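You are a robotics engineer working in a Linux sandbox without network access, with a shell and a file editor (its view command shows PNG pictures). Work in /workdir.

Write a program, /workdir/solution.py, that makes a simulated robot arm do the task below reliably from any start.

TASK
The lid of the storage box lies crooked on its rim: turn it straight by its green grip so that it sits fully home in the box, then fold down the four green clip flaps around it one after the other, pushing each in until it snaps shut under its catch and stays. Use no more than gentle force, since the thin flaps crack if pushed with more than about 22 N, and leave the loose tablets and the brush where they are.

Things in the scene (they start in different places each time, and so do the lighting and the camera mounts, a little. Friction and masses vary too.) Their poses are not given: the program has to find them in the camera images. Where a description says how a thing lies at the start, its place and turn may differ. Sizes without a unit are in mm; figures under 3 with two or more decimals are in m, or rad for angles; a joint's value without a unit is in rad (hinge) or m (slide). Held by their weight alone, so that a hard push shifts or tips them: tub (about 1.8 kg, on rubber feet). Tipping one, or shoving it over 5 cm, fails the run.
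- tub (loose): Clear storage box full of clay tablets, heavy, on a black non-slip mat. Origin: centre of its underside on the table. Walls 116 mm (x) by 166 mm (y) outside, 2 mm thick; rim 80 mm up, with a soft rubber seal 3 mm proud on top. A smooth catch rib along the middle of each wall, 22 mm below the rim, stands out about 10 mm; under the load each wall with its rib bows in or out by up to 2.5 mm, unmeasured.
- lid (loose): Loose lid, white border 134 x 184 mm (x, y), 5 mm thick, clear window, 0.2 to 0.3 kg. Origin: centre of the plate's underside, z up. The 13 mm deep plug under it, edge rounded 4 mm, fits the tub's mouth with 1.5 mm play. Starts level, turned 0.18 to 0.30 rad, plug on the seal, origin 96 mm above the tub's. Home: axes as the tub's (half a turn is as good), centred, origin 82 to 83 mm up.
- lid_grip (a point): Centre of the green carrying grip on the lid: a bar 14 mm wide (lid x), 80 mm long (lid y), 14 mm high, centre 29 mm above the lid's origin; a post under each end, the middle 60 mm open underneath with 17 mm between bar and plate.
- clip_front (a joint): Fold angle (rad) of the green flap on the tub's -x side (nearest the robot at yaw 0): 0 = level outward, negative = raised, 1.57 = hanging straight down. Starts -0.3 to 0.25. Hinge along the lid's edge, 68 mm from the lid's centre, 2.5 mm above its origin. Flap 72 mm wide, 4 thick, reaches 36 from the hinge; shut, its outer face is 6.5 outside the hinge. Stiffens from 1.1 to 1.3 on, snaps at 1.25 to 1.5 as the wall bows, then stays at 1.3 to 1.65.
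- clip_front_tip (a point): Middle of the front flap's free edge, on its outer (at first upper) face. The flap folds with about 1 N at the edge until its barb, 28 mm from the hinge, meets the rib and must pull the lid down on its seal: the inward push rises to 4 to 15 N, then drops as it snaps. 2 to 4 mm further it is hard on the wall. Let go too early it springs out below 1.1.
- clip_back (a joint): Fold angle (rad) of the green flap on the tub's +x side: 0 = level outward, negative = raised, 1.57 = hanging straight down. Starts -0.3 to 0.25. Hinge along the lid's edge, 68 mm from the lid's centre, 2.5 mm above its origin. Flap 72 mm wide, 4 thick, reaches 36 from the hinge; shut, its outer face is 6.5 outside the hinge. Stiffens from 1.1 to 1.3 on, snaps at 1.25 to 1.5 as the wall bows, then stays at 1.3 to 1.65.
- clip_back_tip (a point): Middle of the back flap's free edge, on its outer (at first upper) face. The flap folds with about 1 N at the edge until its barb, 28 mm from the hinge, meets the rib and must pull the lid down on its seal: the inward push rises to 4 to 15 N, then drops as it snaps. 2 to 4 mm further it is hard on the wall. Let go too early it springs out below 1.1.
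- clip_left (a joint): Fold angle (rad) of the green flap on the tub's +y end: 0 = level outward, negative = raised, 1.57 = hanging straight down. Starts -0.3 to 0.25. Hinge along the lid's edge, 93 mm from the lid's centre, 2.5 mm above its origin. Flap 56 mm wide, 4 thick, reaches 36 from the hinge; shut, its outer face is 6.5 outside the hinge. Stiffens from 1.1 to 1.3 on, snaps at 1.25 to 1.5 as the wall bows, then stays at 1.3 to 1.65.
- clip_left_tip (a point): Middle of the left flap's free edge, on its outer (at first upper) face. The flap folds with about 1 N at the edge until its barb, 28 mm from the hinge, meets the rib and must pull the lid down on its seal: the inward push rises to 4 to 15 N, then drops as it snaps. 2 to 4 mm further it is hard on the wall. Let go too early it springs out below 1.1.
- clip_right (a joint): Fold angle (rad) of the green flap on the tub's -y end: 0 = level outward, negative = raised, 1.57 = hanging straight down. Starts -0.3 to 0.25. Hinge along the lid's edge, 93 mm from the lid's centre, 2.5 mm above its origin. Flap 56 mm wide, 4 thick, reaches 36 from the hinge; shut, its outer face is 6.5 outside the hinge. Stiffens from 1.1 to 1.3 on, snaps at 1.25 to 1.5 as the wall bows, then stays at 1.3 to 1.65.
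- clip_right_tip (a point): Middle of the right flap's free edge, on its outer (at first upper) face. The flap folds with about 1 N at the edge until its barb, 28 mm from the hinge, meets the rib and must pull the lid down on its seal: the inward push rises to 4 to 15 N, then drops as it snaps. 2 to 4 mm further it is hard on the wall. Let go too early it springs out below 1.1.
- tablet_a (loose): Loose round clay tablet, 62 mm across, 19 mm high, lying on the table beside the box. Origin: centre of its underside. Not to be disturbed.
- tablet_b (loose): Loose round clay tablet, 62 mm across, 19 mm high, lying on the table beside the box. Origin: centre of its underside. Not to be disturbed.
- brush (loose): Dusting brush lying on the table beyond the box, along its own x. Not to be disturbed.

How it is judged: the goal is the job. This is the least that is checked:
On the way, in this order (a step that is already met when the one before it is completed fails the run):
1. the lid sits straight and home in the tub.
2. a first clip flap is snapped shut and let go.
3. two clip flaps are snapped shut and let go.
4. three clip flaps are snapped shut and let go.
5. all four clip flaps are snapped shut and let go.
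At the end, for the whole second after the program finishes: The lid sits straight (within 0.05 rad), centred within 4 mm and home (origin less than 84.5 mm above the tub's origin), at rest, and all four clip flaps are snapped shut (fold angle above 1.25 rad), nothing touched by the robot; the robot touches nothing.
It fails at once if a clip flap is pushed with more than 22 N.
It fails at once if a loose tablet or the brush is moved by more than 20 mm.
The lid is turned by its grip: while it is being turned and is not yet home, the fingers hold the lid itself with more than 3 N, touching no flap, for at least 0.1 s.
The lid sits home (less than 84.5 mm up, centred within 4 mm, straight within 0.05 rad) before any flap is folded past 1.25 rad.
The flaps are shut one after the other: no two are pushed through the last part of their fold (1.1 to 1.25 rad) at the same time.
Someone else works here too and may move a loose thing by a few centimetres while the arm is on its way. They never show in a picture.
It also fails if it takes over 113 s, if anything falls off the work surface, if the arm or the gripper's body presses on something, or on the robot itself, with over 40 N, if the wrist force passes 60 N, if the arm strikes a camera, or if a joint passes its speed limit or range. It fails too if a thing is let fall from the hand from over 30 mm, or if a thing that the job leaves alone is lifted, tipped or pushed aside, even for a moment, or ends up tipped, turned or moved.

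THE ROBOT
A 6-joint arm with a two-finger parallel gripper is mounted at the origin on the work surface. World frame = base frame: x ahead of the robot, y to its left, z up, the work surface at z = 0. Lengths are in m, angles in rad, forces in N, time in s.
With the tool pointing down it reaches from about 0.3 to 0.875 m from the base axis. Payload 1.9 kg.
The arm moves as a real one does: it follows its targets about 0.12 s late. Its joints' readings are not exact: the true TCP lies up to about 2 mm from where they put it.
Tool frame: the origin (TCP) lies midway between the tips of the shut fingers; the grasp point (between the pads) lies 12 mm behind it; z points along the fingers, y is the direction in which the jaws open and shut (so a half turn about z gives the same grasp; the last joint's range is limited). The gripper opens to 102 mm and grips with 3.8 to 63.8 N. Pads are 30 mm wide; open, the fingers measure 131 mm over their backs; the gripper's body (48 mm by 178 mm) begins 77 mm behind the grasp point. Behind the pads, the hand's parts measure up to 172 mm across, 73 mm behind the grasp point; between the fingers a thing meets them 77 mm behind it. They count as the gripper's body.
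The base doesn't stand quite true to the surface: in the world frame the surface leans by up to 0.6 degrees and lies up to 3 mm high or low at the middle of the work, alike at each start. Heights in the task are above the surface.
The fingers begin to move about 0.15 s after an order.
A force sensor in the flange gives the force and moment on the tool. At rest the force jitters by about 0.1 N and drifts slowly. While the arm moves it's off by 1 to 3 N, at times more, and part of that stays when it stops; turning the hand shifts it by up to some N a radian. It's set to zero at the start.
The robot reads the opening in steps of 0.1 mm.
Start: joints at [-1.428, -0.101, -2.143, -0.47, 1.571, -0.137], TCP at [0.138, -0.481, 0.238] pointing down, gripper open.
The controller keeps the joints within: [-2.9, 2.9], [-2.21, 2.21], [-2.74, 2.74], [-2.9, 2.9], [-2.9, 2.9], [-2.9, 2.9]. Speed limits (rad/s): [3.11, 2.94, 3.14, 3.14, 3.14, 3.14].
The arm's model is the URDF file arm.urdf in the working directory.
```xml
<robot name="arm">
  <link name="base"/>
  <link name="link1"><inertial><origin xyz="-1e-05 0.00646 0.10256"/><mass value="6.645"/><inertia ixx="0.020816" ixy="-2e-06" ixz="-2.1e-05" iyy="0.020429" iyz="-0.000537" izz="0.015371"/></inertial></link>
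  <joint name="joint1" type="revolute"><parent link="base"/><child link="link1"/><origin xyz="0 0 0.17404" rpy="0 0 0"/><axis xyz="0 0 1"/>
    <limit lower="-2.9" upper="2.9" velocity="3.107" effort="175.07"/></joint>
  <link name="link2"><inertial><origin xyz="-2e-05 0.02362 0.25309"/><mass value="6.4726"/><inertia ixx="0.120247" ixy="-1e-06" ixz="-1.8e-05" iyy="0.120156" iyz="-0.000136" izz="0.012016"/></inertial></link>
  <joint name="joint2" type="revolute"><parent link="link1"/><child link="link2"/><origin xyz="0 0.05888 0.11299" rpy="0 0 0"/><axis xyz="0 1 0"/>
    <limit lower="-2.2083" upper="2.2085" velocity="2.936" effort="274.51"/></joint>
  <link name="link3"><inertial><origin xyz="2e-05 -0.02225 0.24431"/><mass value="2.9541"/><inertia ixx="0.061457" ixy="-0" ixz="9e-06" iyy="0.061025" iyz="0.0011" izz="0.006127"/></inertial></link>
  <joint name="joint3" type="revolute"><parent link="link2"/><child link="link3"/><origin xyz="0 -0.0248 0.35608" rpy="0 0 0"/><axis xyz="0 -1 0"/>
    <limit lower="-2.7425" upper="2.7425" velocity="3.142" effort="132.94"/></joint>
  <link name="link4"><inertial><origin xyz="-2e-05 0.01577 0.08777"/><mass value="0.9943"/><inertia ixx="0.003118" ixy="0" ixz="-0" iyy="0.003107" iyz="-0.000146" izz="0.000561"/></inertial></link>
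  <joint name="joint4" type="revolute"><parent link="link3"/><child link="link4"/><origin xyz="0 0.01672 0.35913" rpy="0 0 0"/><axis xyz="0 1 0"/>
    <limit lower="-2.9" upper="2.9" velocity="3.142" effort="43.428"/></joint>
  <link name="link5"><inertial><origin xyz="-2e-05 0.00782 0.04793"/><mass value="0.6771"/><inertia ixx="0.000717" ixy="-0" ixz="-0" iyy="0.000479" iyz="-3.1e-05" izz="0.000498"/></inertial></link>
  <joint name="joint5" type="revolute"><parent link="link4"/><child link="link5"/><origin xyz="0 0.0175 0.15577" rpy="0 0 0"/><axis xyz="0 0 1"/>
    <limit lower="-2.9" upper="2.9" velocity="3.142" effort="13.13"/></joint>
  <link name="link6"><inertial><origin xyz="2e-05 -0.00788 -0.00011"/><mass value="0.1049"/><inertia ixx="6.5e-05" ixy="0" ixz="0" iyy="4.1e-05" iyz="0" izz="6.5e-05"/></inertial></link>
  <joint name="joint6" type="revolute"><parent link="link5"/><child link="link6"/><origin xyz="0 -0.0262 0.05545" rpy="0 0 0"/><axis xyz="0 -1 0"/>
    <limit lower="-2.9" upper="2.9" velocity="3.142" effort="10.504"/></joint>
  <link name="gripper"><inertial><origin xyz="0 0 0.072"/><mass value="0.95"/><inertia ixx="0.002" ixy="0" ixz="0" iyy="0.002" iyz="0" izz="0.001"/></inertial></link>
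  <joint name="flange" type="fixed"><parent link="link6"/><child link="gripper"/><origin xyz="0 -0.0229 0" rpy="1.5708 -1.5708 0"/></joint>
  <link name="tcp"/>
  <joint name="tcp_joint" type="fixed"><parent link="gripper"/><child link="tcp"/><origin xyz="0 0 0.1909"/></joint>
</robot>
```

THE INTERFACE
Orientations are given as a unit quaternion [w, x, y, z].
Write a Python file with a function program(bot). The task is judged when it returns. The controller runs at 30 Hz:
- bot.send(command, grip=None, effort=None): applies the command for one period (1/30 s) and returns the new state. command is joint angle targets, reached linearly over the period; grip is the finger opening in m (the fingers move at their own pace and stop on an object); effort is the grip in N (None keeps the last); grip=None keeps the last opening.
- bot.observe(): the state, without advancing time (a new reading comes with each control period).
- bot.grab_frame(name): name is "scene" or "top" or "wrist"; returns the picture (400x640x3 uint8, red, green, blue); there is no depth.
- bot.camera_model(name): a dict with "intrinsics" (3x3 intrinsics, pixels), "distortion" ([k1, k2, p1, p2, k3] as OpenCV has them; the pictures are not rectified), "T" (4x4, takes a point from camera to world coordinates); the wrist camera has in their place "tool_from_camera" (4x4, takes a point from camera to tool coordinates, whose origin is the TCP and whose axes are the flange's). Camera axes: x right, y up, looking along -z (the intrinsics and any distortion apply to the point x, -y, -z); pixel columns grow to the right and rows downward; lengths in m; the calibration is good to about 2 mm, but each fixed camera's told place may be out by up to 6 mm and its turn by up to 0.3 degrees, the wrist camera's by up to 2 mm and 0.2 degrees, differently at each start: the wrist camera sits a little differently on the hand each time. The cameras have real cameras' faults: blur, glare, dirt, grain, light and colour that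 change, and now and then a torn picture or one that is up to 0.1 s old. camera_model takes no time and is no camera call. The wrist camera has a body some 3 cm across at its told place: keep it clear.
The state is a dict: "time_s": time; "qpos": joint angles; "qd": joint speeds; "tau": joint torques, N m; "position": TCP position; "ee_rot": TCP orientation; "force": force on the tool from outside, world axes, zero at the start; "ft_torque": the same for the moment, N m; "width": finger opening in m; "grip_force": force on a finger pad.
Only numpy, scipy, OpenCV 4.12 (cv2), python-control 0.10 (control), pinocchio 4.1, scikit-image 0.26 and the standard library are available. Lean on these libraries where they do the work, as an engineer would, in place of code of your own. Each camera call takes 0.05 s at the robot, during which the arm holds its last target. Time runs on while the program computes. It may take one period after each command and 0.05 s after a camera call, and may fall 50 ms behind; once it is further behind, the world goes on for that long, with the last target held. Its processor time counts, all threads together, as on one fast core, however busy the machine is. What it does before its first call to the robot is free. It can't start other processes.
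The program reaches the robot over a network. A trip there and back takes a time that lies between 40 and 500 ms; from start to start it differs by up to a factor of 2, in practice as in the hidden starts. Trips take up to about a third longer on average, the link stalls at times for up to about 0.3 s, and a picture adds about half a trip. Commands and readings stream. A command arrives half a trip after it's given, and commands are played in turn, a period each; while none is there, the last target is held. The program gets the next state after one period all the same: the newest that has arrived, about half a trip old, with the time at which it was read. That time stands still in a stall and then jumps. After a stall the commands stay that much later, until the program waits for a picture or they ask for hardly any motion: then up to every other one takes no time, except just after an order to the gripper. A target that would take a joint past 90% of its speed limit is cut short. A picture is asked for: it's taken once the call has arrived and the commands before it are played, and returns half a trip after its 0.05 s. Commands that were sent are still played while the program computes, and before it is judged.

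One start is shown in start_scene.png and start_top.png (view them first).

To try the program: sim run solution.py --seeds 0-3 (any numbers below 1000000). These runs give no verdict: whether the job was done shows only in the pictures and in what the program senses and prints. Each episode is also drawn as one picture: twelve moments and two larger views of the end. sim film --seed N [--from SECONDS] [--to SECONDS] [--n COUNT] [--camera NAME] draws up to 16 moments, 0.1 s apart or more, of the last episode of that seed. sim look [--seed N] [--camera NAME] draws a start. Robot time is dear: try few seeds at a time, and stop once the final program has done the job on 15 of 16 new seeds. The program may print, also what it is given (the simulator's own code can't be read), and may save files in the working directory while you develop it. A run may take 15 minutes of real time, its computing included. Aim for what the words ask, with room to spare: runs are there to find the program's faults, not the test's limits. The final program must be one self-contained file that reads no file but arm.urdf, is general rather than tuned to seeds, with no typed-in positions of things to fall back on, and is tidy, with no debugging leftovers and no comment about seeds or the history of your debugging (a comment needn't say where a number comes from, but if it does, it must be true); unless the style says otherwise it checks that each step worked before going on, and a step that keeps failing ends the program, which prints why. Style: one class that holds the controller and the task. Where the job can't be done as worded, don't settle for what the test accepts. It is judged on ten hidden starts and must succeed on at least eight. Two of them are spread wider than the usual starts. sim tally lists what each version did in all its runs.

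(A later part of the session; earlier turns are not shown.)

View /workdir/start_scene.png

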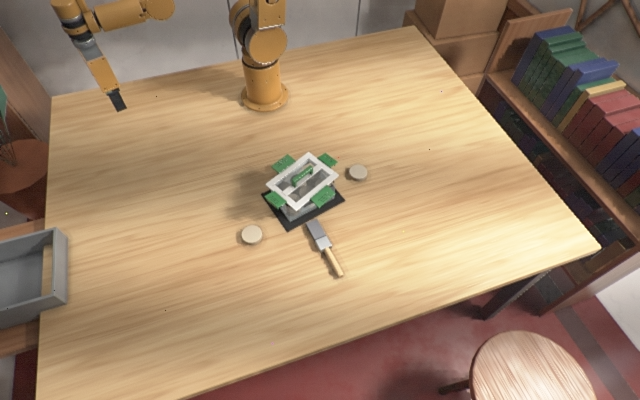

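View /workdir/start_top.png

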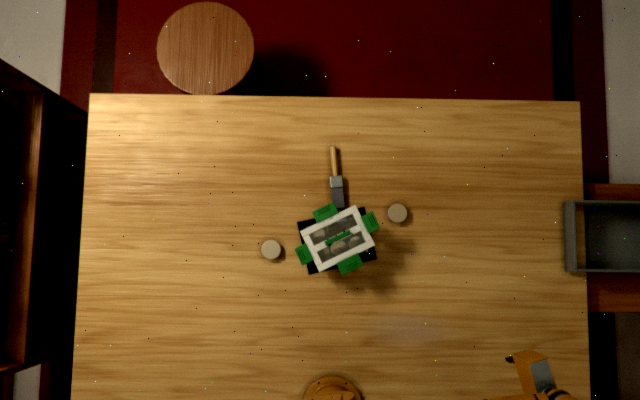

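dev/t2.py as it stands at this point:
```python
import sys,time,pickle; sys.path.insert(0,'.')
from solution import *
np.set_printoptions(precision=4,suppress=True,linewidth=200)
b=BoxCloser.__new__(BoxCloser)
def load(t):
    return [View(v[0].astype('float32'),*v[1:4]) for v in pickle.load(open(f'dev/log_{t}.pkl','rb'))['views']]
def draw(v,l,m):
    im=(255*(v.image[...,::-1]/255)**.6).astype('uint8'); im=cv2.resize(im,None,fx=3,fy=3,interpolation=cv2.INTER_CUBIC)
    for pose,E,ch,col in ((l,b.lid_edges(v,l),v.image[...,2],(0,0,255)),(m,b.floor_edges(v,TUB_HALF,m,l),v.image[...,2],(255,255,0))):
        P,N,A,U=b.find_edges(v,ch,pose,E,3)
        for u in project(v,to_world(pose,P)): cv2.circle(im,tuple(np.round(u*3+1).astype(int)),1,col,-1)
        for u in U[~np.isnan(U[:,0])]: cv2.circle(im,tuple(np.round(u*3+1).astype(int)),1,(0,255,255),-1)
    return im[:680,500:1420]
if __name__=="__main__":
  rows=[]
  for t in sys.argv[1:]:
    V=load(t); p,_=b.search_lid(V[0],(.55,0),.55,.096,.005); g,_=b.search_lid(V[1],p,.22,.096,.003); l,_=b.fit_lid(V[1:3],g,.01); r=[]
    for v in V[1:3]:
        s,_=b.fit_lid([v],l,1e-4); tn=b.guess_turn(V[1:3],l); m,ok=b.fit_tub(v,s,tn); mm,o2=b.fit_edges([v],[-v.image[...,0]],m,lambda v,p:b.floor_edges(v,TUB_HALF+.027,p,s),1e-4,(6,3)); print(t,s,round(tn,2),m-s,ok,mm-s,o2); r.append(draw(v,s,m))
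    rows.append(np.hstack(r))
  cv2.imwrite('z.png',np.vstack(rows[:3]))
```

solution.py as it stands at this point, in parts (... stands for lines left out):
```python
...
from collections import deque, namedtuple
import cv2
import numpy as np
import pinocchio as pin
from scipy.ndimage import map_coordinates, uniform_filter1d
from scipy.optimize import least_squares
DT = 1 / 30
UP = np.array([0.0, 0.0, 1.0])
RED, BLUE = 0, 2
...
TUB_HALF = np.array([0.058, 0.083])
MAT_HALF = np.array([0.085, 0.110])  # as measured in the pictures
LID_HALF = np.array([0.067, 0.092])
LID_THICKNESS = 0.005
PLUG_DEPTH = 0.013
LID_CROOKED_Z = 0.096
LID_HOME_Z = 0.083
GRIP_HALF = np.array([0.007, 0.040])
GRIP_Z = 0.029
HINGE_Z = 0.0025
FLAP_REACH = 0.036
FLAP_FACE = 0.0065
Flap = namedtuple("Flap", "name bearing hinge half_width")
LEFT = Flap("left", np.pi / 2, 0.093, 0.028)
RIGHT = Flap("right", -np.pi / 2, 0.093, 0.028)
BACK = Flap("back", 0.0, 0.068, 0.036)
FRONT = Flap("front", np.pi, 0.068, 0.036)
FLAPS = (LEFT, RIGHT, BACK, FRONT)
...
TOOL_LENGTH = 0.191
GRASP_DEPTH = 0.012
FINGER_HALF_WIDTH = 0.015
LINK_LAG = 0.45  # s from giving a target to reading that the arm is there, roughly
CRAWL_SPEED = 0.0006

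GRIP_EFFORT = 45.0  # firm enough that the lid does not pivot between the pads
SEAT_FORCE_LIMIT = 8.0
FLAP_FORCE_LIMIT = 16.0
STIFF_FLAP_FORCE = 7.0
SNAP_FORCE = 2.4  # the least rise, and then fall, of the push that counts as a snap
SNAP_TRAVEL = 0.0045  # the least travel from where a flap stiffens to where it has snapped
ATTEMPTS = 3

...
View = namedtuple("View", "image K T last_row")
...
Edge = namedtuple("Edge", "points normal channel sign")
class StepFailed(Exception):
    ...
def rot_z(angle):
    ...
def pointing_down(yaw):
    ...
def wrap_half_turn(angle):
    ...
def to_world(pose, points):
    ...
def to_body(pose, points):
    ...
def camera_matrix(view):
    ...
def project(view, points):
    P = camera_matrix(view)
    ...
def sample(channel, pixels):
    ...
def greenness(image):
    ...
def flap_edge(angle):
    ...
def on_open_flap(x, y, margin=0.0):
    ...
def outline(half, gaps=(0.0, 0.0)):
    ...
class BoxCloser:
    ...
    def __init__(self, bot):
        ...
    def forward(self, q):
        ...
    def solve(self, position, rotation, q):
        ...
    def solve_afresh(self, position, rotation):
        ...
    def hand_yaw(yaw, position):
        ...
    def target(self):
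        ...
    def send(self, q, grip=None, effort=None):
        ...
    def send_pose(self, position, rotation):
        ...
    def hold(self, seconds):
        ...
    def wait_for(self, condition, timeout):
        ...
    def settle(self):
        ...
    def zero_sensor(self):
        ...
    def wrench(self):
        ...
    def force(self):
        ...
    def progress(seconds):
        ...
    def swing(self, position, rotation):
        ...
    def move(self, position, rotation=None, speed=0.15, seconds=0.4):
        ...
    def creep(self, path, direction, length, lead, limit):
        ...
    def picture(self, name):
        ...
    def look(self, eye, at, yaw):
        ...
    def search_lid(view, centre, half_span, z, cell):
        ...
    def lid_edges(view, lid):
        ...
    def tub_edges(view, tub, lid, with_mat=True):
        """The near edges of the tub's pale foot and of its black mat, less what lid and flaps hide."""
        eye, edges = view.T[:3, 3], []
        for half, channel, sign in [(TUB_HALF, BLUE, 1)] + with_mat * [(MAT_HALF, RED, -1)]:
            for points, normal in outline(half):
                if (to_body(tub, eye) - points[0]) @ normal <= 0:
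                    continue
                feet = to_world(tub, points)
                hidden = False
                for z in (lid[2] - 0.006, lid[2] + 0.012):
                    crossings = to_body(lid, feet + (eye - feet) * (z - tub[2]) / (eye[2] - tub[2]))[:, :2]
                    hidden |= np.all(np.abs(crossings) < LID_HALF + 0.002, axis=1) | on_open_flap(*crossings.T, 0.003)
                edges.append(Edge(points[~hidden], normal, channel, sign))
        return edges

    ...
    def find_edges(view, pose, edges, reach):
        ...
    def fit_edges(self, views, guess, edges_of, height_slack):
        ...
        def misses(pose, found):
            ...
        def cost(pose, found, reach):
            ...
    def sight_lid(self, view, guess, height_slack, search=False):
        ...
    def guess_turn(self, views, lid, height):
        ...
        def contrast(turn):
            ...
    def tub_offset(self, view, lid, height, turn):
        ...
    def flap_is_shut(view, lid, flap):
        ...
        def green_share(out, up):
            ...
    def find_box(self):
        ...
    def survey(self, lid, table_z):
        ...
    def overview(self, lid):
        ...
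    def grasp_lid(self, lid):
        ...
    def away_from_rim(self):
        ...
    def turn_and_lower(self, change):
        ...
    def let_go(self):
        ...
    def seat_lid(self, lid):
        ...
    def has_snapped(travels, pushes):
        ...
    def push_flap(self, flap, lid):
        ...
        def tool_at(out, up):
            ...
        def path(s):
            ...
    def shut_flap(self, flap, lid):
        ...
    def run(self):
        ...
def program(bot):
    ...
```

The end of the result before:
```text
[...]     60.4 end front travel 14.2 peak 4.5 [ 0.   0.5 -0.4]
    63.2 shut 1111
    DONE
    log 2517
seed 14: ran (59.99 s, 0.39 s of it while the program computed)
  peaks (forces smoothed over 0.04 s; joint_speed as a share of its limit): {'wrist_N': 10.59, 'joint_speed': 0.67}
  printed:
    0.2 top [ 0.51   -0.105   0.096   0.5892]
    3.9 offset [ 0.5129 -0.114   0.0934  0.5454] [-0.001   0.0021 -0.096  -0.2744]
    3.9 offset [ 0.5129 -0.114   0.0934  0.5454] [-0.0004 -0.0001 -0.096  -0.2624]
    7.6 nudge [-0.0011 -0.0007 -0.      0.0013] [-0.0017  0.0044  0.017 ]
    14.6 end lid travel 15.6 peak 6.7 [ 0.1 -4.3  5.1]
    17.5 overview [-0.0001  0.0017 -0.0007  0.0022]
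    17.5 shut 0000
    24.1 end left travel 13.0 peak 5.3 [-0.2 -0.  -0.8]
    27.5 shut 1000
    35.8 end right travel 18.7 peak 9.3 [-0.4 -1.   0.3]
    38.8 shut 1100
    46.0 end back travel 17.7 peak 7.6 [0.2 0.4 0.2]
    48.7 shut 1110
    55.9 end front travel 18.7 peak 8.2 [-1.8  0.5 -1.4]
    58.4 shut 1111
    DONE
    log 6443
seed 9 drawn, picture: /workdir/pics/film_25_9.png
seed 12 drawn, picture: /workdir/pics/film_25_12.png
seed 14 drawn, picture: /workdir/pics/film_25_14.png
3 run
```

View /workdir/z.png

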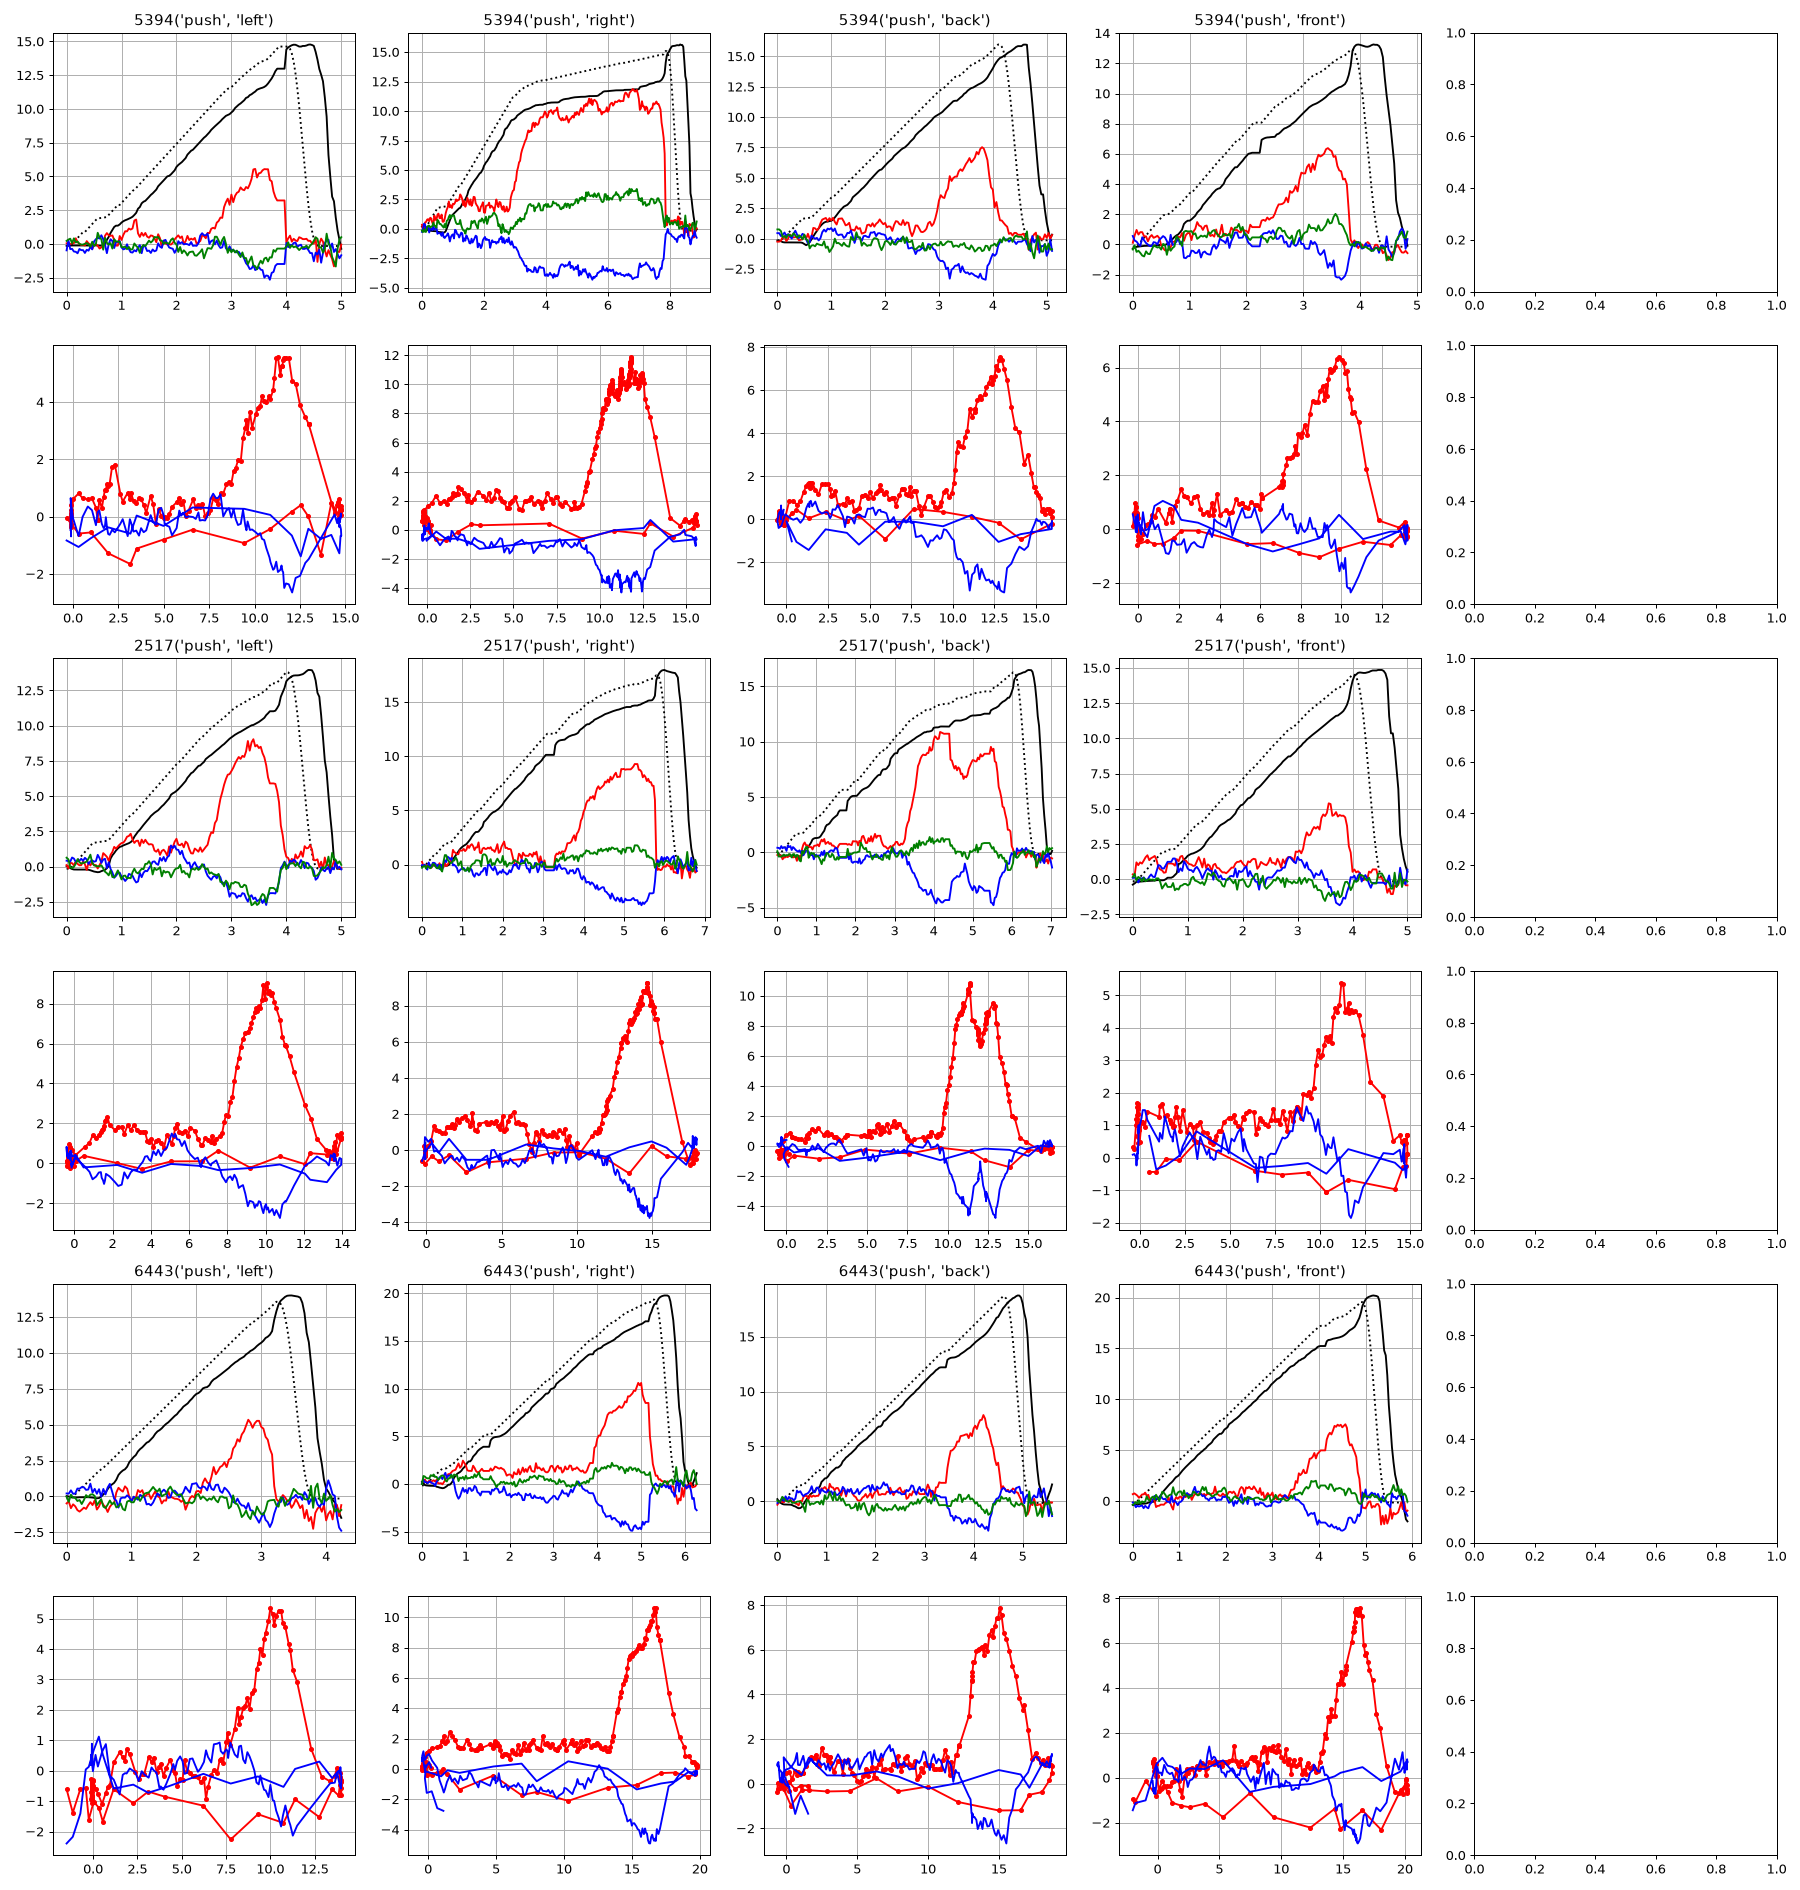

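```bash
cd /workdir; sed -i 's/^SEAT_FORCE_LIMIT = 8.0/SEAT_FORCE_LIMIT = 10.0/' solution.py
cat solution.py dev/wrap.txt - > dev/fa.py <<'E'
_s=BoxCloser.survey; _f=BoxCloser.find_box; _t=BoxCloser.turn_and_lower; n=[0,0]
def sv(s,*a):
    n[0]+=1; l,t=_s(s,*a); d=np.array([.025,-.02,0,0])*(n[0]==1); return l+d,t+d
def t(s,c):
    n[1]+=1; return _t(s,c+([.002,.003,0,0] if n[1]==1 else 0))
BoxCloser.survey=sv; BoxCloser.find_box=lambda s:_f(s)+[-.04,.03,0,.2]; BoxCloser.turn_and_lower=t
E
sim run dev/fa.py --seeds 16; awk 'length>120' solution.py; python3 -m pyflakes solution.py; sed -n '/- task/,$p' solution.py
```

```text
seed 16: ran (84.64 s, 1.62 s of it while the program computed)
  peaks (forces smoothed over 0.04 s; joint_speed as a share of its limit): {'wrist_N': 21.04, 'joint_speed': 0.68}
  printed:
    0.3 top [ 0.49   -0.1     0.096   0.3692]
    2.1 UNCLEAR lid_edges [ 0.532  -0.1345  0.0959  0.1522]
    2.8 UNCLEAR lid_edges [ 0.532  -0.1344  0.0959  0.1526]
    3.5 UNCLEAR lid_edges [ 0.532  -0.1343  0.0959  0.153 ]
    9.2 offset [ 0.5324 -0.1321  0.0933  0.1522] [ 0.0007  0.0054 -0.096  -0.2774]
    9.2 offset [ 0.5324 -0.1321  0.0933  0.1522] [ 0.0004  0.0064 -0.096  -0.2887]
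    12.0 UNCLEAR lid_edges [ 0.566  -0.1519  0.0923 -0.0093]
    12.6 UNCLEAR lid_edges [ 0.5661 -0.1518  0.0926 -0.0102]
    13.3 nudge None [-0.     0.     0.057]
    18.4 UNCLEAR <lambda> [ 0.5334 -0.1253 -0.0027 -0.1327]
    18.4 UNCLEAR <lambda> [ 0.5334 -0.1246 -0.0027 -0.1293]
    18.4 offset [ 0.5324 -0.1322  0.0934  0.1497] None
    18.4 offset [ 0.5324 -0.1322  0.0934  0.1497] [ 0.0006  0.0051 -0.0961 -0.2778]
    22.1 offset [ 0.5324 -0.1319  0.0935  0.1527] [ 0.0005  0.0051 -0.0962 -0.2773]
    22.1 offset [ 0.5324 -0.1319  0.0935  0.1527] [ 0.0005  0.0067 -0.0962 -0.2891]
    27.0 nudge [-0.0006 -0.0001  0.      0.0012] [0.0007 0.0052 0.017 ]
    31.0 end lid travel 5.5 peak 10.3 [-3.8 -3.6  8.9]
    34.9 end lid travel 6.5 peak 10.2 [-5.3 -1.2  8.6]
    41.9 end lid travel 16.0 peak 6.3 [-4.   0.2  5.2]
    45.1 overview [ 0.0009  0.0014 -0.0004 -0.0005]
    45.1 shut 0000
    51.6 end left travel 15.5 peak 6.3 [-0.3  1.2 -0.8]
    54.4 shut 1000
    61.8 end right travel 15.0 peak 8.5 [-0.3  0.2 -0.2]
    64.9 shut 1100
    71.1 end back travel 14.2 peak 6.9 [-0.8  0.2 -0.8]
    73.9 shut 1110
    80.4 end front travel 17.4 peak 6.6 [ 0.6 -1.  -0.7]
    83.0 shut 1111
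    DONE
    log 2666
seed 16 drawn, picture: /workdir/pics/film_26_16.png
1 run
    # ----------------------------------------------------------------- task

    def find_box(self):
        """A rough pose of the lid, searched for in the top camera over the arm's reach ahead."""
        for _ in range(ATTEMPTS):
            lid, score = self.search_lid(self.picture("top"), (0.55, 0.0), 0.55, LID_CROOKED_Z, 0.005)
            if score > 0.5:
                return lid
        raise StepFailed("the top camera does not show the box")

    def survey(self, lid, table_z):
        """The poses of lid and tub, seen over two opposite corners so that the camera's errors cancel.

        While table_z is None, the lid is taken to lie at its starting height above the table.
        """
        for attempt in range(ATTEMPTS):
            diagonals = sorted((rot_z(lid[3]) @ [0.13, side * 0.19, 0.0] for side in (-1, 1)),
                               key=lambda diagonal: abs(diagonal[:2] @ lid[:2]))
            corner = diagonals[attempt == ATTEMPTS - 1]
            if corner @ (self.target()[0] - lid[:3]) < 0:
                corner = -corner
            views, sightings = [], []
            for offset in (corner, -corner):
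                view = self.look(lid[:3] + offset + 0.29 * UP, lid[:3] - 0.055 * UP, self.hand_yaw(lid[3], lid))
                seen, view = self.sight_lid(view, lid, 0.002, search=True)
                if seen is not None:
                    lid = seen
                    views.append(view)
                    sightings.append(seen)
            if len(views) < 2 or np.linalg.norm((sightings[0] - sightings[1])[:2]) > 0.015:
                continue
            lid = np.mean(sightings, axis=0)
            lid[2] = self.fit_edges(views, lid, self.lid_edges, 0.01)[0][2]
            height = LID_CROOKED_Z if table_z is None else lid[2] - table_z
            turn = self.guess_turn(views, lid, height)
            first, second = (self.tub_offset(view, lid, height, turn) for view in views)
            if first is None or second is None:
                continue
            if np.all(np.abs(first - second) < [0.009, 0.009, 0.009, 0.05]):
                return lid, lid + (first + second) / 2
        raise StepFailed("the wrist camera does not show how the lid lies on the tub")

    def overview(self, lid):
        """The lid's pose (None if unclear) and the view, from straight above."""
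        view = self.look(lid[:3] + 0.35 * UP, lid[:3], self.hand_yaw(lid[3], lid))
        return self.sight_lid(view, lid, 0.01)

    def grasp_lid(self, lid):
        """Take hold of the grip; give how far that nudged the lid, or None if it has moved or is not held."""
        grasp = lid[:3] + (GRIP_Z - GRASP_DEPTH) * UP
        self.send(self.q, grip=0.06, effort=GRIP_EFFORT)
        yaw = self.hand_yaw(lid[3] + np.pi / 2, lid)
        self.swing(grasp + 0.04 * UP, pointing_down(yaw))
        before, _ = self.sight_lid(self.picture("wrist"), lid, 0.001)
        if before is None or np.any(np.abs(before - lid) > [0.014, 0.014, 0.01, 0.06]):
            return None
        self.move(np.r_[before[:2], grasp[2]], pointing_down(yaw + before[3] - lid[3]), speed=0.06)
        self.hold(0.1)
        self.send(self.q, grip=0.0)
        if not self.wait_for(lambda: self.state["grip_force"] > GRIP_EFFORT / 2
                             and abs(self.state["width"] - 2 * GRIP_HALF[0]) < 0.003, 3.0):
            return None
        after, _ = self.sight_lid(self.picture("wrist"), before, 0.0005)
        return None if after is None else (after - before) * [1, 1, 0, 1]

    def away_from_rim(self):
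        """The level direction away from where the held lid's plug rubs on a wall or rests on the rim."""
        force, moment = np.split(self.wrench(), 2)
        away = force * [1, 1, 0]
        if np.linalg.norm(away) < force[2]:
            flange_above_plug = TOOL_LENGTH + GRIP_Z - GRASP_DEPTH + PLUG_DEPTH
            away = np.cross(moment + flange_above_plug * np.cross(UP, force), UP)
        return away / max(np.linalg.norm(away), 1e-6)

    def turn_and_lower(self, change):
        """Lift the held lid off the seal, then turn, shift and lower it by change; tell if it got down.

        Where the plug catches on the rim, the hand steps away from that place and tries again.
        If that does not help, the lid is put back level where it was.
        """
        position, rotation = self.target()
        goal = position + change[:3]
        lifted = position + 0.003 * UP
        top = np.r_[goal[:2], lifted[2]]
        self.move(lifted)
        for _ in range(ATTEMPTS + 1):
            self.move(top, rot_z(change[3]) @ rotation, seconds=0.8)
            self.settle()
            self.hold(0.3)
            self.zero_sensor()
            for _ in self.creep(lambda s: top - s * UP, -UP, top[2] - goal[2], 0.0016, SEAT_FORCE_LIMIT):
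                pass
            if self.state["position"][2] < goal[2] + 0.003:
                return True
            away = self.away_from_rim()
            self.move(top)
            top += 0.002 * away
        self.move(lifted, rotation, seconds=0.8)
        self.move(position)
        return False

    def let_go(self):
        """Open the fingers and rise clear of the grip."""
        self.send(self.q, grip=0.06)
        if not self.wait_for(lambda: self.state["width"] > 0.025, 3.0):
            raise StepFailed("the fingers do not open")
        self.move(self.target()[0] + 0.05 * UP)

    def seat_lid(self, lid):
        """Turn the lid straight and see that it sits home in the tub; give its pose there."""
        table_z = None
        for _ in range(ATTEMPTS + 1):
            lid, tub = self.survey(lid, table_z)
            table_z = tub[2]
            home = tub + [0, 0, LID_HOME_Z, 0]
            nudge = self.grasp_lid(lid)
            lowered = nudge is not None and self.turn_and_lower(home - lid - nudge)
            self.let_go()
            if lowered:
                self.send(self.q, grip=0.0)
                seen, _ = self.overview(home)
                if seen is not None and np.all(np.abs(seen - home) < [0.012, 0.012, 0.007, 0.05]):
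                    return seen
        raise StepFailed("the lid does not go home in the tub")

    @staticmethod
    def has_snapped(travels, pushes):
        """Whether the push has risen and then fallen away, far enough past the start of the rise."""
        rises = pushes - np.minimum.accumulate(pushes)
        peak = np.argmax(rises)
        if rises[peak] < SNAP_FORCE or pushes[peak] - pushes[-1] < max(SNAP_FORCE, 0.6 * rises[peak]):
            return False
        onset = np.flatnonzero(rises[:peak] < 0.3 * rises[peak])[-1]
        return travels[-1] - travels[onset] > SNAP_TRAVEL

    def push_flap(self, flap, lid):
        """Fold a flap down with the shut fingertips, then push its free edge in with their side until it snaps."""
        outward = rot_z(lid[3] + flap.bearing)[:, 0]
        hinge = lid[:3] + flap.hinge * outward + HINGE_Z * UP
        start = 0.028
        edge_out, edge_up = flap_edge(np.linspace(1.7, 0.8, 30))
        travels, pushes = [], []

        def tool_at(out, up):
            return hinge + (out + FINGER_HALF_WIDTH) * outward + up * UP

        def path(s):
            """Along the edge's arc; on a stiff flap the tips also sink, so that friction helps draw the lid down."""
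            sink = 0.0006 * (max(pushes + [STIFF_FLAP_FORCE]) - STIFF_FLAP_FORCE)
            return tool_at(start - s, np.interp(start - s, edge_out, edge_up) - 0.009 - sink)

        # Close to the base the wrist has to lean a little over the box to stay within reach.
        for lean in (0.0, 0.04, 0.08):
            rotation = (pin.exp3(lean * np.cross(outward, UP))
                        @ pointing_down(self.hand_yaw(lid[3] + flap.bearing, hinge)))
            if self.solve_afresh(tool_at(start + 0.004, -0.015), rotation) is not None:
                break
        self.swing(tool_at(0.020, 0.05), rotation)
        self.move(path(0.0), speed=0.07)
        self.settle()
        for travel in self.creep(path, -outward, start, 0.002, FLAP_FORCE_LIMIT):
            if travel < 0.0025:
                # The sensor's offset depends on the motion, so it is zeroed while the flap still swings freely.
                self.zero_sensor()
                continue
            travels.append(travel)
            pushes.append(self.force() @ outward)
            if self.has_snapped(travels, pushes):
                break
        self.move(path(0.0), seconds=0.6)
        self.move(tool_at(start, 0.05))

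    def shut_flap(self, flap, lid):
        """Snap a flap shut and see that it stays; give the lid's pose and the view that shows it."""
        for _ in range(ATTEMPTS):
            self.push_flap(flap, lid)
            lid, view = self.overview(lid)
            if lid is None:
                raise StepFailed(f"the lid is not to be seen after pushing the {flap.name} flap")
            if self.flap_is_shut(view, lid, flap):
                return lid, view
        raise StepFailed(f"the {flap.name} flap does not stay shut")

    def run(self):
        lid = self.seat_lid(self.find_box())
        for flap in FLAPS:
            lid, view = self.shut_flap(flap, lid)
        for flap in FLAPS:
            if not self.flap_is_shut(view, lid, flap):
                lid, view = self.shut_flap(flap, lid)


def program(bot):
    try:
        BoxCloser(bot).run()
    except StepFailed as failure:
        print(f"Stopped: {failure}.")
    else:
        print("The lid is home and all four flaps are shut.")
```

```bash
cd /workdir; cat > dev/t5.py <<'E'
import sys,glob; sys.path.insert(0,'.'); sys.path.insert(0,'dev')
from t2 import *
def stats(v,pose,E):
    P,N,A,U=b.find_edges(v,pose,E,3); f=np.abs(np.sum((project(v,to_world(pose,P))-U)*A,1))<1.5
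    return [(int(f[N[:,a]!=0].sum()),int((N[:,a]!=0).sum())) for a in(0,1)]
pics=[]
for f in sorted(glob.glob('dev/log_*.pkl')):
    t=f[8:12]
    if t in('4955','1919','3147'): continue
    V=load(t); p,_=b.search_lid(V[0],(.55,0),.55,.096,.005)
    for i,v in enumerate(V[1:14],1):
        e=v.T[:3,3]-p[:3]
        if v.last_row>300 or np.hypot(*e[:2])<.15: continue
        g,sc=b.search_lid(v,p,.22,.094,.003); l,ok=b.fit_edges([v],g,b.lid_edges,.001); tn=b.guess_turn([v],l,.096)
        m,ok2=b.fit_edges([v],l+[0,0,-.096,tn],lambda v,t:b.tub_edges(v,t,l),1e-4)
        print(t,i,ok,stats(v,l,b.lid_edges(v,l)),ok2,stats(v,m,b.tub_edges(v,m,l)),(m-l).round(4))
        if not(ok and ok2):
            im=cv2.resize((255*(v.image[...,::-1]/255)**.7).astype('uint8'),None,fx=3,fy=3,interpolation=cv2.INTER_CUBIC)
            for pose,E in((l,b.lid_edges(v,l)),(m,b.tub_edges(v,m,l))):
                P,N,A,U=b.find_edges(v,pose,E,3)
                for u in project(v,to_world(pose,P)): cv2.circle(im,tuple(np.round(u*3+1).astype(int)),1,(0,0,255),-1)
            pics.append(im[:720,400:1400])
if pics: cv2.imwrite('z.png',np.hstack([pics[0],pics[-1]]))
E
python3 dev/t5.py
```

View /workdir/z.png

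```text
1905 1 True [(44, 44), (28, 28)] True [(70, 81), (86, 86)] [ 0.0069  0.0041 -0.096  -0.1922]
1905 2 True [(44, 44), (28, 28)] True [(48, 50), (95, 95)] [ 0.0032 -0.0009 -0.096  -0.1802]
2373 1 True [(44, 44), (28, 28)] True [(75, 85), (102, 102)] [ 0.0043  0.0036 -0.096  -0.2056]
2373 2 True [(44, 44), (28, 28)] True [(26, 38), (105, 105)] [ 0.0035  0.0009 -0.096  -0.1951]
2517 1 True [(44, 44), (28, 28)] True [(101, 101), (54, 54)] [-0.0003  0.0046 -0.096  -0.1891]
2517 2 True [(44, 44), (28, 28)] True [(97, 98), (54, 54)] [ 0.0023  0.0016 -0.096  -0.1945]
2666 1 False [(0, 0), (22, 22)] True [(24, 30), (89, 89)] [-0.0012  0.0067 -0.096  -0.2786]
2666 2 False [(0, 0), (22, 22)] True [(24, 30), (89, 89)] [-0.0012  0.0068 -0.096  -0.2783]
2666 3 False [(0, 0), (22, 22)] True [(24, 30), (89, 89)] [-0.0012  0.0068 -0.096  -0.278 ]
2666 4 True [(80, 80), (28, 28)] False [(0, 0), (72, 72)] [ 0.0006  0.0041 -0.096  -0.2929]
2666 5 True [(44, 44), (28, 28)] True [(26, 38), (116, 116)] [ 0.0004  0.0048 -0.096  -0.2775]
2666 6 True [(44, 44), (28, 28)] True [(26, 31), (101, 101)] [ 0.0008  0.007  -0.096  -0.289 ]
2666 10 True [(88, 88), (28, 28)] False [(0, 0), (109, 109)] [ 0.0007  0.0049 -0.096  -0.2877]
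2666 11 True [(44, 44), (28, 28)] True [(27, 39), (115, 115)] [ 0.0003  0.0047 -0.096  -0.2779]
2666 12 True [(44, 44), (28, 28)] True [(27, 38), (114, 114)] [ 0.0003  0.0047 -0.096  -0.2775]
2666 13 True [(44, 44), (28, 28)] True [(27, 32), (103, 105)] [ 0.0007  0.0071 -0.096  -0.2889]
3012 1 True [(44, 44), (28, 28)] True [(82, 103), (52, 52)] [-0.0006  0.0043 -0.096  -0.2193]
3012 2 True [(44, 44), (28, 28)] True [(116, 116), (52, 52)] [ 0.0014  0.0021 -0.096  -0.2222]
5301 1 True [(44, 44), (28, 28)] True [(90, 101), (49, 49)] [-0.0013  0.0056 -0.096  -0.277 ]
5301 2 True [(44, 44), (28, 28)] True [(111, 111), (48, 48)] [ 0.0029  0.0005 -0.096  -0.2826]
5301 5 True [(43, 43), (28, 28)] True [(119, 119), (52, 52)] [ 0.0022  0.0009 -0.096  -0.2822]
5301 6 True [(44, 44), (28, 28)] True [(98, 108), (49, 49)] [-0.0017  0.0056 -0.096  -0.2771]
5394 1 True [(44, 44), (28, 28)] True [(32, 35), (113, 115)] [-0.0004 -0.0008 -0.096  -0.3005]
5394 2 True [(44, 44), (28, 28)] True [(24, 35), (106, 106)] [-0.0006 -0.0029 -0.096  -0.2861]
6443 1 True [(44, 44), (28, 28)] True [(23, 34), (105, 106)] [-0.0009  0.0026 -0.096  -0.2741]
6443 2 True [(44, 44), (28, 28)] True [(36, 36), (107, 107)] [-0.0005 -0.0007 -0.096  -0.2625]
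7352 1 True [(44, 44), (28, 28)] True [(94, 94), (53, 53)] [-0.0009  0.0001 -0.096  -0.1893]
7352 2 True [(44, 44), (28, 28)] True [(79, 79), (52, 52)] [ 0.0026 -0.0058 -0.096  -0.1972]
7352 5 True [(40, 40), (28, 28)] True [(107, 107), (53, 53)] [-0.0002 -0.0051 -0.096  -0.1942]
7352 6 True [(44, 44), (28, 28)] True [(92, 92), (53, 53)] [-0.0036  0.0005 -0.096  -0.1885]
8008 1 True [(44, 44), (28, 28)] True [(95, 95), (48, 48)] [-0.0018 -0.0001 -0.096  -0.27  ]
8008 2 True [(44, 44), (28, 28)] True [(101, 101), (48, 48)] [ 0.0025 -0.0045 -0.096  -0.2814]
8943 1 True [(44, 44), (28, 28)] True [(111, 119), (47, 53)] [ 0.0002 -0.0008 -0.096  -0.1766]
8943 2 True [(44, 44), (28, 28)] True [(83, 85), (53, 53)] [ 0.0029 -0.0039 -0.096  -0.1828]
9165 1 True [(44, 44), (28, 28)] True [(34, 34), (101, 101)] [-0.0028  0.0041 -0.096  -0.2317]
9165 2 True [(44, 44), (28, 28)] True [(37, 39), (107, 107)] [-0.0028  0.0002 -0.096  -0.2175]
```

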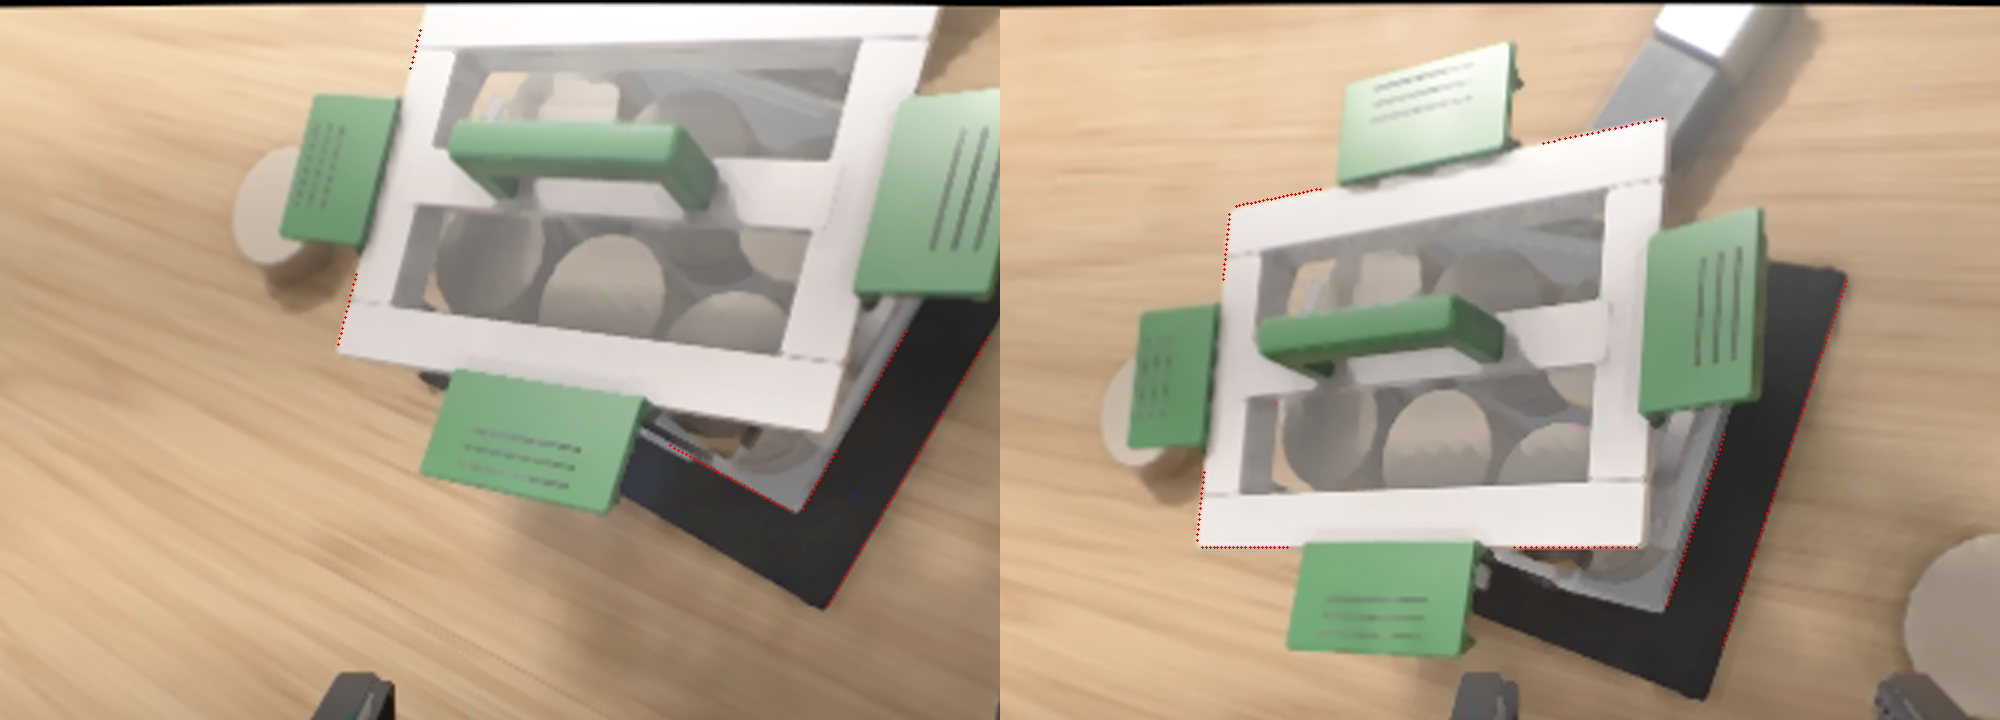

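```bash
cd /workdir; python3 - <<'E'
s=open('solution.py').read()
def rep(a,b):
    global s
    assert s.count(a)==1,a
    s=s.replace(a,b)
rep('''        for half, channel, sign in [(TUB_HALF, BLUE, 1)] + with_mat * [(MAT_HALF, RED, -1)]:
            for points, normal in outline(half):
                if (to_body(tub, eye) - points[0]) @ normal <= 0:
                    continue
''','''        # The mat's edge also shows from somewhat inside it; the foot's only from outside its wall.
        for half, least_out, channel, sign in [(TUB_HALF, 0.03, BLUE, 1)] + with_mat * [(MAT_HALF, -0.05, RED, -1)]:
            for points, normal in outline(half):
                if (to_body(tub, eye) - points[0]) @ normal < least_out:
                    continue
''')
rep("[0.13, side * 0.19, 0.0]","[0.145, side * 0.175, 0.0]")
rep('''            corner = diagonals[attempt == ATTEMPTS - 1]
''','''            corner = diagonals[1] if attempt == ATTEMPTS - 1 else diagonals[0]
''')
open('solution.py','w').write(s)
E
python3 dev/t5.py | cut -c1-120; cat > dev/t6.py <<'E'
import sys,glob; sys.path.insert(0,'.'); sys.path.insert(0,'dev')
from t2 import *
np.set_printoptions(precision=2)
for f in sorted(glob.glob('dev/log_*.pkl')):
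    t=f[8:12]; V=load(t); p,_=b.search_lid(V[0],(.55,0),.55,.096,.005); out=[]
    for v in (V[-6],V[-2]):
        g,sc=b.search_lid(v,p,.22,.08,.003); l,ok=b.fit_edges([v],g,b.lid_edges,.01); G=greenness(v.image); r=[]
        for fl in FLAPS:
            al=np.linspace(-.7,.7,25)*fl.half_width
            r.append([np.percentile(sample(G,project(v,to_world(l+[0,0,0,fl.bearing],np.c_[al*0+fl.hinge+o,al,al*0+HINGE_Z+u]))),70) for o,u in((FLAP_FACE/2,0),flap_edge(1.17))])
        out.append((ok,np.array(r).T.ravel()))
    print(t,*out[0],*out[1])
E
python3 dev/t6.py; python3 dev/sweep.py
```

```text
1905 1 True [(44, 44), (28, 28)] True [(70, 81), (86, 86)] [ 0.0069  0.0041 -0.096  -0.1922]
1905 2 True [(44, 44), (28, 28)] False [(9, 11), (94, 94)] [ 0.0041 -0.0011 -0.096  -0.1814]
2373 1 True [(44, 44), (28, 28)] True [(75, 85), (102, 102)] [ 0.0043  0.0036 -0.096  -0.206 ]
2373 2 True [(44, 44), (28, 28)] False [(6, 16), (104, 104)] [ 0.0044  0.0009 -0.096  -0.1962]
2517 1 True [(44, 44), (28, 28)] True [(101, 101), (54, 54)] [-0.0003  0.0046 -0.096  -0.1891]
2517 2 True [(44, 44), (28, 28)] True [(97, 98), (54, 54)] [ 0.0023  0.0016 -0.096  -0.1945]
2666 1 False [(0, 0), (22, 22)] True [(44, 44), (89, 89)] [-0.0011  0.0067 -0.096  -0.2778]
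2666 2 False [(0, 0), (22, 22)] True [(44, 44), (88, 88)] [-0.001   0.0068 -0.096  -0.2776]
2666 3 False [(0, 0), (22, 22)] True [(44, 44), (88, 88)] [-0.001   0.0067 -0.096  -0.278 ]
2666 4 True [(80, 80), (28, 28)] False [(0, 0), (72, 72)] [ 0.0006  0.0041 -0.096  -0.293 ]
2666 5 True [(44, 44), (28, 28)] True [(28, 28), (116, 116)] [ 0.0006  0.0047 -0.096  -0.2778]
2666 6 True [(44, 44), (28, 28)] True [(38, 38), (101, 101)] [ 0.001   0.0069 -0.096  -0.2891]
2666 10 True [(88, 88), (28, 28)] True [(15, 15), (108, 108)] [-0.0008  0.0051 -0.096  -0.2882]
2666 11 True [(44, 44), (28, 28)] True [(27, 27), (115, 115)] [ 0.0006  0.0047 -0.096  -0.2783]
2666 12 True [(44, 44), (28, 28)] True [(25, 25), (115, 115)] [ 0.0006  0.0047 -0.096  -0.2779]
2666 13 True [(44, 44), (28, 28)] True [(41, 41), (104, 105)] [ 0.001   0.007  -0.096  -0.2897]
3012 1 True [(44, 44), (28, 28)] True [(82, 103), (52, 52)] [-0.0006  0.0043 -0.096  -0.2193]
3012 2 True [(44, 44), (28, 28)] True [(116, 116), (52, 52)] [ 0.0014  0.0021 -0.096  -0.2222]
5301 1 True [(44, 44), (28, 28)] True [(90, 101), (49, 49)] [-0.0013  0.0056 -0.096  -0.277 ]
5301 2 True [(44, 44), (28, 28)] True [(111, 111), (48, 48)] [ 0.0029  0.0005 -0.096  -0.2826]
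5301 5 True [(43, 43), (28, 28)] True [(119, 119), (52, 52)] [ 0.0022  0.0009 -0.096  -0.2822]
5301 6 True [(44, 44), (28, 28)] True [(98, 108), (49, 49)] [-0.0017  0.0056 -0.096  -0.2771]
5394 1 True [(44, 44), (28, 28)] True [(29, 29), (112, 115)] [-0.0006 -0.0009 -0.096  -0.2992]
5394 2 True [(44, 44), (28, 28)] False [(11, 21), (106, 106)] [-0.0004 -0.0028 -0.096  -0.2867]
6443 1 True [(44, 44), (28, 28)] True [(36, 36), (104, 106)] [-0.0008  0.0027 -0.096  -0.2735]
6443 2 True [(44, 44), (28, 28)] False [(7, 22), (107, 107)] [-0.0008 -0.0008 -0.096  -0.2638]
7352 1 True [(44, 44), (28, 28)] True [(94, 94), (53, 53)] [-0.0009  0.0001 -0.096  -0.1893]
7352 2 True [(44, 44), (28, 28)] True [(79, 79), (52, 52)] [ 0.0026 -0.0058 -0.096  -0.1972]
7352 5 True [(40, 40), (28, 28)] True [(107, 107), (53, 53)] [-0.0002 -0.0051 -0.096  -0.1942]
7352 6 True [(44, 44), (28, 28)] True [(92, 92), (53, 53)] [-0.0036  0.0005 -0.096  -0.1885]
8008 1 True [(44, 44), (28, 28)] True [(95, 95), (48, 48)] [-0.0018 -0.0001 -0.096  -0.27  ]
8008 2 True [(44, 44), (28, 28)] True [(101, 101), (48, 48)] [ 0.0025 -0.0045 -0.096  -0.2814]
8943 1 True [(44, 44), (28, 28)] True [(111, 119), (47, 53)] [ 0.0002 -0.0008 -0.096  -0.1766]
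8943 2 True [(44, 44), (28, 28)] True [(83, 85), (53, 53)] [ 0.0029 -0.0039 -0.096  -0.1828]
9165 1 True [(44, 44), (28, 28)] True [(41, 41), (102, 102)] [-0.0023  0.0042 -0.096  -0.2323]
9165 2 True [(44, 44), (28, 28)] True [(17, 28), (107, 107)] [-0.0029  0.0001 -0.096  -0.2188]
1905 True [1. 1. 1. 1. 1. 1. 1. 1.] True [1. 1. 1. 1. 0. 0. 0. 0.]
1919 True [1. 1. 1. 1. 1. 1. 1. 1.] True [1. 1. 1. 1. 0. 0. 0. 0.]
2373 True [1. 1. 1. 1. 1. 1. 1. 1.] True [1. 1. 1. 1. 0. 0. 0. 0.]
2517 True [1. 1. 1. 1. 1. 1. 1. 1.] True [1. 1. 1. 1. 0. 0. 0. 0.]
2666 True [1. 1. 1. 1. 1. 1. 1. 1.] True [0.96 1.   1.   1.   0.   0.   0.   0.  ]
3012 True [1. 1. 1. 1. 1. 1. 1. 1.] True [0.87 0.96 0.95 1.   0.   0.   0.   0.  ]
3147 True [1. 1. 1. 1. 1. 1. 1. 1.] True [1.   1.   1.   0.85 0.   0.   0.   0.  ]
4955 True [1. 1. 1. 1. 1. 1. 1. 1.] True [1.   0.99 1.   1.   0.   0.   0.   0.  ]
5301 True [0.99 1.   1.   1.   0.   1.   1.   1.  ] True [0.97 1.   1.   1.   0.   0.   0.   0.  ]
5394 True [1. 1. 1. 1. 1. 1. 1. 1.] True [1. 1. 1. 1. 0. 0. 0. 0.]
6443 True [1. 1. 1. 1. 1. 1. 1. 1.] True [1. 1. 1. 1. 0. 0. 0. 0.]
7352 True [1. 1. 1. 1. 1. 1. 1. 1.] True [1.   1.   1.   1.   0.   0.   0.06 0.  ]
8008 True [1. 1. 1. 1. 1. 1. 1. 1.] True [1. 1. 1. 1. 0. 0. 0. 0.]
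8943 True [1. 1. 1. 1. 1. 1. 1. 1.] True [1. 1. 1. 1. 0. 0. 0. 0.]
9165 True [1. 1. 1. 1. 1. 1. 1. 1.] True [1. 1. 1. 1. 0. 0. 0. 0.]
Traceback (most recent call last):
  File "/workdir/dev/sweep.py", line 31, in <module>
    try: b.run()
         ~~~~~^^
  File "/workdir/solution.py", line 621, in run
    lid = self.seat_lid(self.find_box())
  File "/workdir/solution.py", line 549, in seat_lid
    lid, tub = self.survey(lid, table_z)
               ~~~~~~~~~~~^^^^^^^^^^^^^^
  File "/workdir/solution.py", line 460, in survey
    view = self.look(lid[:3] + offset + 0.29 * UP, lid[:3] - 0.055 * UP, self.hand_yaw(lid[3], lid))
  File "/workdir/dev/sweep.py", line 14, in look
    super().look(eye,at,yaw); global dev; dev=max(dev,np.linalg.norm((s.forward(s.q)@cam['wrist'][1]['tool_from_camera'])[:3,3]-eye))
    ~~~~~~~~~~~~^^^^^^^^^^^^
  File "/workdir/solution.py", line 287, in look
    self.swing(position, rotation)
    ~~~~~~~~~~^^^^^^^^^^^^^^^^^^^^
  File "/workdir/dev/sweep.py", line 22, in swing
    q0=s.q; super().swing(p,R); s.qm=np.maximum(getattr(s,'qm',0),np.abs(s.q))
            ~~~~~~~~~~~~~^^^^^
  File "/workdir/solution.py", line 230, in swing
    self.send(start + share * (goal - start))
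    ~~~~~~~~~^^^^^^^^^^^^^^^^^^^^^^^^^^^^^^^^
  File "/workdir/solution.py", line 182, in send
    self.wrenches.append(np.r_[state["force"], state["ft_torque"]])
                                               ~~~~~^^^^^^^^^^^^^
KeyError: 'ft_torque'
```

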